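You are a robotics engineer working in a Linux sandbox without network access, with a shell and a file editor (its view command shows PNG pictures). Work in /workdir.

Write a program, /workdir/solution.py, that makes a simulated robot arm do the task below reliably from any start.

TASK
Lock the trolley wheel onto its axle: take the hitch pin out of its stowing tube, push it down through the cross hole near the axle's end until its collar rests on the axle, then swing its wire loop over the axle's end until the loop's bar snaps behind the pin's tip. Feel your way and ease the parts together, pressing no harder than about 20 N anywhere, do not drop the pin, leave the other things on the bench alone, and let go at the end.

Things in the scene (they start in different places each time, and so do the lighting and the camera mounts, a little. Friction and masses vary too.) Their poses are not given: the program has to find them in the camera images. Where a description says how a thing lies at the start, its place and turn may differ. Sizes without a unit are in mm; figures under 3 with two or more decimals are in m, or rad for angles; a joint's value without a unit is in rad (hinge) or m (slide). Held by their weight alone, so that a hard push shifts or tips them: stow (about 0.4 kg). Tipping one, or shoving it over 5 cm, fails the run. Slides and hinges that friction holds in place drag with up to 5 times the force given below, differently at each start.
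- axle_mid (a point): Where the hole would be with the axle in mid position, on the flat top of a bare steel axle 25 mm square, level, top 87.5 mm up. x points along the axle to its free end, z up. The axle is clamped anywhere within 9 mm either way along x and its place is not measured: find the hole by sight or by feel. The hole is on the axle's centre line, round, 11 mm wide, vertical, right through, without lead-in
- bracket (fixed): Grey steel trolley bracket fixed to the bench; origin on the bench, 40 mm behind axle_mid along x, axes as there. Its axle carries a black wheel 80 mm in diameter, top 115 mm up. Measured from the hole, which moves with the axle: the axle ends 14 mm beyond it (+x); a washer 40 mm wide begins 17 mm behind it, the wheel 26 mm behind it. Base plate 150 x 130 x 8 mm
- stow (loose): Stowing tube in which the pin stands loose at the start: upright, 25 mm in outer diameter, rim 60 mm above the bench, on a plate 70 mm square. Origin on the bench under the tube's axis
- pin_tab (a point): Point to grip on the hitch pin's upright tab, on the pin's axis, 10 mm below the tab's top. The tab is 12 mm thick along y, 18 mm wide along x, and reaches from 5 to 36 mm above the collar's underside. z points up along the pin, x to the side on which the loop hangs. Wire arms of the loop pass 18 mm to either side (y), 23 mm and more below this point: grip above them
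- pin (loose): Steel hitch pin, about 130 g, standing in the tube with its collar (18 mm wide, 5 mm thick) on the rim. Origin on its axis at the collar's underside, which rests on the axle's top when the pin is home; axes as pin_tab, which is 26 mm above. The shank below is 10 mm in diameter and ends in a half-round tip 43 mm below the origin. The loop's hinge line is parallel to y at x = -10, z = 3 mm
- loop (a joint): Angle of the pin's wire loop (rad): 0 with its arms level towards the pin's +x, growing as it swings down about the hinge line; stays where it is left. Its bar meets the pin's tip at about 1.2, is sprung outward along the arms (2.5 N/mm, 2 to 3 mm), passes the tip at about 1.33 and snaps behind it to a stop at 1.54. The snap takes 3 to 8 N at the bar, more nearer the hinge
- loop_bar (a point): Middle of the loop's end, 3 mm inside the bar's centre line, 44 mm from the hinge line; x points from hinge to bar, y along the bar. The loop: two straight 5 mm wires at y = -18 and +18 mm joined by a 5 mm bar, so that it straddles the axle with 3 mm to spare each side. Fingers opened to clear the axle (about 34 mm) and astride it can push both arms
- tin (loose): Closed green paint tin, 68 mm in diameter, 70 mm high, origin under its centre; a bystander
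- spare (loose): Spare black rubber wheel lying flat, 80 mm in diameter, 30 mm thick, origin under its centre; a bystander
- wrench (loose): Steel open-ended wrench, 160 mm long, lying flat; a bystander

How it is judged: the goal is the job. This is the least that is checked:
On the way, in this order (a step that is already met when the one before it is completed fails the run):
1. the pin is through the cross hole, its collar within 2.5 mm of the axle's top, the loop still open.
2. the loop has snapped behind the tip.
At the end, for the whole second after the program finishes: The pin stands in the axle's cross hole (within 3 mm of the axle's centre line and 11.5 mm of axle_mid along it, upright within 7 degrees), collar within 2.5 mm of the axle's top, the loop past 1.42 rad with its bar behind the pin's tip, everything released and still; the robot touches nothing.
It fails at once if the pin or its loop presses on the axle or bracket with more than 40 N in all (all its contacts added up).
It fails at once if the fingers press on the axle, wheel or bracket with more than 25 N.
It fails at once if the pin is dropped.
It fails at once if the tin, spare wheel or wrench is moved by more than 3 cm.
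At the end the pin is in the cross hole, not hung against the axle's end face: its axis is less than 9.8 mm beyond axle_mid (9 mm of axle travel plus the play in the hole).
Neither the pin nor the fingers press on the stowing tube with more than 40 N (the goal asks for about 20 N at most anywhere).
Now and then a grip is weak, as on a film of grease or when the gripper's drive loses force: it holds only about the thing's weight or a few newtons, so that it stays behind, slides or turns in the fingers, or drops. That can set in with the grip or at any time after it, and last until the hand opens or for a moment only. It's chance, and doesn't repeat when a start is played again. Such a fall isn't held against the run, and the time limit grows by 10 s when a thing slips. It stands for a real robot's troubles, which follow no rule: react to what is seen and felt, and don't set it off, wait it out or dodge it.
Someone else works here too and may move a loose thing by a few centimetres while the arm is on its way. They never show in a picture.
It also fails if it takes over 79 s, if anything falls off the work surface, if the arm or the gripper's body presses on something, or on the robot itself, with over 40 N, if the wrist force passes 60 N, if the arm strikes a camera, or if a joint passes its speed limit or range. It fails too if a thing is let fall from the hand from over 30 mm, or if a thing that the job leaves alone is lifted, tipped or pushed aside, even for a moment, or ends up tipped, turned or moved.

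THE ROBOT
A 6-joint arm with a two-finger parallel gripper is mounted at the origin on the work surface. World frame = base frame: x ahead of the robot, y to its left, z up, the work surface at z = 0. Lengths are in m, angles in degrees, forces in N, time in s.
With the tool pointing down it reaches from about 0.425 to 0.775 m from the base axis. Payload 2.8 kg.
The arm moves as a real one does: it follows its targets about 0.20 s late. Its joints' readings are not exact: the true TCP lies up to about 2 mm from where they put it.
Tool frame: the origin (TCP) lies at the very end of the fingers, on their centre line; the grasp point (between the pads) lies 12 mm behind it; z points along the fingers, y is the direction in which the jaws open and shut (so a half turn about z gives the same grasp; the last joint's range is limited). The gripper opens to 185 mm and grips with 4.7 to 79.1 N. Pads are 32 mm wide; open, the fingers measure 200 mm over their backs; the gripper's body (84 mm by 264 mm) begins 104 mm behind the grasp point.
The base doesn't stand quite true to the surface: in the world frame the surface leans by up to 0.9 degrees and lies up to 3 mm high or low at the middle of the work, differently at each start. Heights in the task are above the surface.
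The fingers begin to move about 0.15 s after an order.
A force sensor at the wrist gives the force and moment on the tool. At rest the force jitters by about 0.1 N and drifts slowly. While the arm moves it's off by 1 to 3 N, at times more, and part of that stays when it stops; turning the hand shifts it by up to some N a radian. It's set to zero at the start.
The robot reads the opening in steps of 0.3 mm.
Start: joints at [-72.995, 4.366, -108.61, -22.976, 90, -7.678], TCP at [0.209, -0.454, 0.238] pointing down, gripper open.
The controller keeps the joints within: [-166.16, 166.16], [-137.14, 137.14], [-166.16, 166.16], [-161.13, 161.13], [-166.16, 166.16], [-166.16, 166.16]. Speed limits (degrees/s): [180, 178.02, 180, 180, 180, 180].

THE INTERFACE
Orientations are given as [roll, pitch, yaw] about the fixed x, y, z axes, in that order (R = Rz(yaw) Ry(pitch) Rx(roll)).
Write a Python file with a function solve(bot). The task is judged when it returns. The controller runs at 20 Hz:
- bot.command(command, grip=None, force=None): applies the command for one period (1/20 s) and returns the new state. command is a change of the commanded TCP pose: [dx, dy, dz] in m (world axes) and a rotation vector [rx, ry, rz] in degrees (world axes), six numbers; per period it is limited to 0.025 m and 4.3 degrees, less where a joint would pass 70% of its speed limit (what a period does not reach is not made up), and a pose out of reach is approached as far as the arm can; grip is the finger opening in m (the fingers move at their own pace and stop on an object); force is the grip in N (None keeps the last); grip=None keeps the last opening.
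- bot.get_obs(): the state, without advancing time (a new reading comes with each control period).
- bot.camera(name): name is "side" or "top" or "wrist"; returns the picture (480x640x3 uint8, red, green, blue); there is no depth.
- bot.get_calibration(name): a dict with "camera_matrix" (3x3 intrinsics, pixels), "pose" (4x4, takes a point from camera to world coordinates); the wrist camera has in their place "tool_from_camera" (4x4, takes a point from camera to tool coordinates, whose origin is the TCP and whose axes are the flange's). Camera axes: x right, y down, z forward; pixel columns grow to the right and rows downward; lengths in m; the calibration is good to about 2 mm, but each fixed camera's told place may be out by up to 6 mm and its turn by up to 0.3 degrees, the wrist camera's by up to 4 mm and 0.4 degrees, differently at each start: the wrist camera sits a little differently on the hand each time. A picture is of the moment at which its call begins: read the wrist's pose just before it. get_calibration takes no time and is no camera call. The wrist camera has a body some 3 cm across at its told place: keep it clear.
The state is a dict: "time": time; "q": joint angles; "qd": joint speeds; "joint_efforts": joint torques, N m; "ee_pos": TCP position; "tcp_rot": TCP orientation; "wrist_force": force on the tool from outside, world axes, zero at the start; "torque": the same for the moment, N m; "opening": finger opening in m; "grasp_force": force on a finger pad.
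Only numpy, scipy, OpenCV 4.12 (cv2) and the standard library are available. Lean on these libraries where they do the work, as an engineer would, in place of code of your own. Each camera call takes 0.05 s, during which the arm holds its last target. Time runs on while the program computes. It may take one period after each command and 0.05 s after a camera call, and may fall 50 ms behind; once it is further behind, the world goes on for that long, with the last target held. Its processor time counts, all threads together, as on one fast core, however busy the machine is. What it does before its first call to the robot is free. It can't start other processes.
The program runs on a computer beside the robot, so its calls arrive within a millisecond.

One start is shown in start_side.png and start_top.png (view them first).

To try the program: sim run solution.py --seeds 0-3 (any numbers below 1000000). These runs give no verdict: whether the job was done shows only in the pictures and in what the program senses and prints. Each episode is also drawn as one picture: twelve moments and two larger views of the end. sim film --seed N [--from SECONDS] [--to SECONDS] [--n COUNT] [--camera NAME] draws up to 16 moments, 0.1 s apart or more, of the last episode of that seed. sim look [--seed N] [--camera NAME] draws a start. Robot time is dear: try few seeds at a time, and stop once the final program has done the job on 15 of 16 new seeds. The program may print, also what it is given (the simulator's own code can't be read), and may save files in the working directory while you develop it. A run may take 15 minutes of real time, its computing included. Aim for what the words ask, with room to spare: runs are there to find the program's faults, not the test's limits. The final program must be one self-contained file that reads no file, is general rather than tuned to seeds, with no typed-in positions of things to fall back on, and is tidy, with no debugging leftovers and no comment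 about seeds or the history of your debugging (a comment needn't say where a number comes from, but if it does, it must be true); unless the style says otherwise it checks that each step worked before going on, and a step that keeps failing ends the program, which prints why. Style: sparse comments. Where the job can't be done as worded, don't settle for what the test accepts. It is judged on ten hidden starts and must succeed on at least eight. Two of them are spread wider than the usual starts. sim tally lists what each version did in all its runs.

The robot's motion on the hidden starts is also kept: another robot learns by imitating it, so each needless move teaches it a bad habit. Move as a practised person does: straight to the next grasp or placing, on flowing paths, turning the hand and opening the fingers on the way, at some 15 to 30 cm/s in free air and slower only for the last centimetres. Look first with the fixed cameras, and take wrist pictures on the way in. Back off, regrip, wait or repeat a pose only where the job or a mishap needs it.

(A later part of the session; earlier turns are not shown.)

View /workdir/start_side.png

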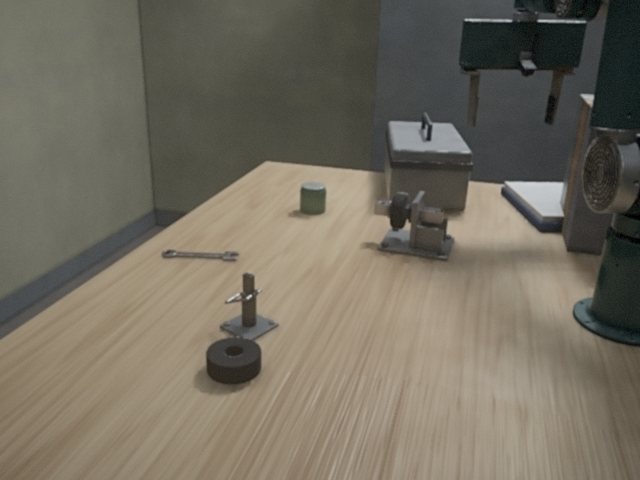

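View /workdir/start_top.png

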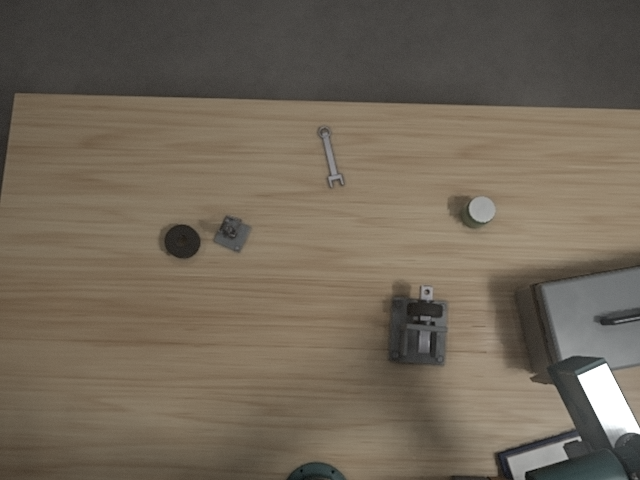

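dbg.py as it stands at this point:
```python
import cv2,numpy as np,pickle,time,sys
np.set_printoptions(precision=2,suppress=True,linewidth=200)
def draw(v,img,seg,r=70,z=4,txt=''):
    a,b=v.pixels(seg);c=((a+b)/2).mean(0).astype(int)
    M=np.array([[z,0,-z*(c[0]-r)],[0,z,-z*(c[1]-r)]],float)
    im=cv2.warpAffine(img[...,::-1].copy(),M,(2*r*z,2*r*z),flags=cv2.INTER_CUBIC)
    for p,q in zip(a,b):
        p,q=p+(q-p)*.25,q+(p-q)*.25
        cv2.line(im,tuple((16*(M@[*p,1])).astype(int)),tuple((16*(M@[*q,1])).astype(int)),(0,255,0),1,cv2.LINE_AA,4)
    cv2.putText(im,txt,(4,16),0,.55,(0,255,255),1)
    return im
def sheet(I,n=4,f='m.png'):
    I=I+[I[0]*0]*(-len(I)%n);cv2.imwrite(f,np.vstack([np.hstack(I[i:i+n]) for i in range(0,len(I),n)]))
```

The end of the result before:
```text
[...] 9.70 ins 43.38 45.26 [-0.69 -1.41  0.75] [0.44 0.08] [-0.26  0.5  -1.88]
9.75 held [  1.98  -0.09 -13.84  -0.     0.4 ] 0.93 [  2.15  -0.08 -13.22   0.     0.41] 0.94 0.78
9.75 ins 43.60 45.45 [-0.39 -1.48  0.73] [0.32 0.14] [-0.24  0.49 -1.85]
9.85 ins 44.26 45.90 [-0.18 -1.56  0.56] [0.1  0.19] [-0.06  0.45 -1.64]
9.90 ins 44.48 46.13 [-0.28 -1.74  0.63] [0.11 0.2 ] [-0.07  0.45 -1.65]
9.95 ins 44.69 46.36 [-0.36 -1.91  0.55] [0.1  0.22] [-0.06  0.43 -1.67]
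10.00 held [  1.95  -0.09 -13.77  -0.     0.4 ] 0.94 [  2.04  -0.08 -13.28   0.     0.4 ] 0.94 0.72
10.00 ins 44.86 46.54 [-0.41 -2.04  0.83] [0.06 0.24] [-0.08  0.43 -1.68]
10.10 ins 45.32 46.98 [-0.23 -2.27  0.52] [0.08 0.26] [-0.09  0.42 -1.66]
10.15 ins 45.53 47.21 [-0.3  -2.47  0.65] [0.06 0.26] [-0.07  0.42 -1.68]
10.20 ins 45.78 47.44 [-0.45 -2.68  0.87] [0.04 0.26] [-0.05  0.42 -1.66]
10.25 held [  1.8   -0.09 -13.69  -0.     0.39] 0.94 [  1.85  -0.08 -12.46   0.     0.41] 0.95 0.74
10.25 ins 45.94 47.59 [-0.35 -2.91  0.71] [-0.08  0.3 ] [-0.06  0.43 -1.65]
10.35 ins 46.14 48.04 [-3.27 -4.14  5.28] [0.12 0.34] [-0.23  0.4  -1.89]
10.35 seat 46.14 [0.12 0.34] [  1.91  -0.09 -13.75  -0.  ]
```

```bash
cd /workdir; cat > ident.py <<'E'
from dbg import *
import matplotlib
E
python3 ident.py 2>&1 | tail -1
cat > ident.py <<'E'
from dbg import *
from scipy.optimize import least_squares
def load(n):
    D=pickle.load(open('d/r%s.pkl'%n,'rb'));o0=D['pics'][0][1]
    t=np.array([o['time'] for o in D['states']]);C=np.cumsum([c[:3] for c,k in D['cmds']],0)*1e3+o0['ee_pos']*1e3
    P=np.array([o['ee_pos'] for o in D['states']])*1e3
    tend=[l[0] for l in D['log'] if l[1]=='insert'][0]+.9
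    return t,C,P,tend,D
W=1800;img=np.full((1200,W,3),255,np.uint8)
for k,n in enumerate(sys.argv[1:]):
    t,C,P,tend,D=load(n)
    T=np.arange(0,t[-1],.01);Ci=C[np.clip(np.searchsorted(t-.05,T+1e-6)-1,0,None)]
    f=lambda X:np.c_[np.hypot(X[:,0],X[:,1]),np.arctan2(X[:,1],X[:,0])*550,X[:,2]]
    c,p=f(Ci),f(P)
    def sim(x):
        d,tau=x[:2];u=np.array([np.interp(T-d,T,c[:,i]) for i in range(3)]).T
        from scipy.signal import lfilter
        a=np.exp(-.01/tau);u=lfilter([1-a],[1,-a],u-u[0],axis=0);u=lfilter([1-a],[1,-a],u,axis=0)+c[0]
        return np.array([np.interp(t,T,u[:,i]) for i in range(3)]).T
    r=least_squares(lambda x:(sim(x)-p)[t<tend].ravel(),[.1,.04],diff_step=.02);print(r.x)
    e=p-sim(r.x);v=np.gradient(sim(r.x),t,axis=0)
    for i in range(3):
        y0=k*400+66+i*133;cv2.line(img,(0,y0),(W,y0),(200,200,200))
        for m in(-2,2):cv2.line(img,(0,y0+m*15),(W,y0+m*15),(235,235,235))
        cv2.polylines(img,[np.c_[t*150,y0-e[:,i]*15].astype(np.int32)],False,(255,0,0),1,cv2.LINE_AA)
        cv2.polylines(img,[np.c_[t*150,y0-np.arcsinh(v[:,i]/3)*10].astype(np.int32)],False,(0,0,255),1,cv2.LINE_AA)
cv2.imwrite('m.png',img)
E
python3 ident.py 1 2 3
```

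View /workdir/m.png

```text
ModuleNotFoundError: No module named 'matplotlib'
[0.1  0.07]
[0.08 0.08]
[0.1  0.07]
```

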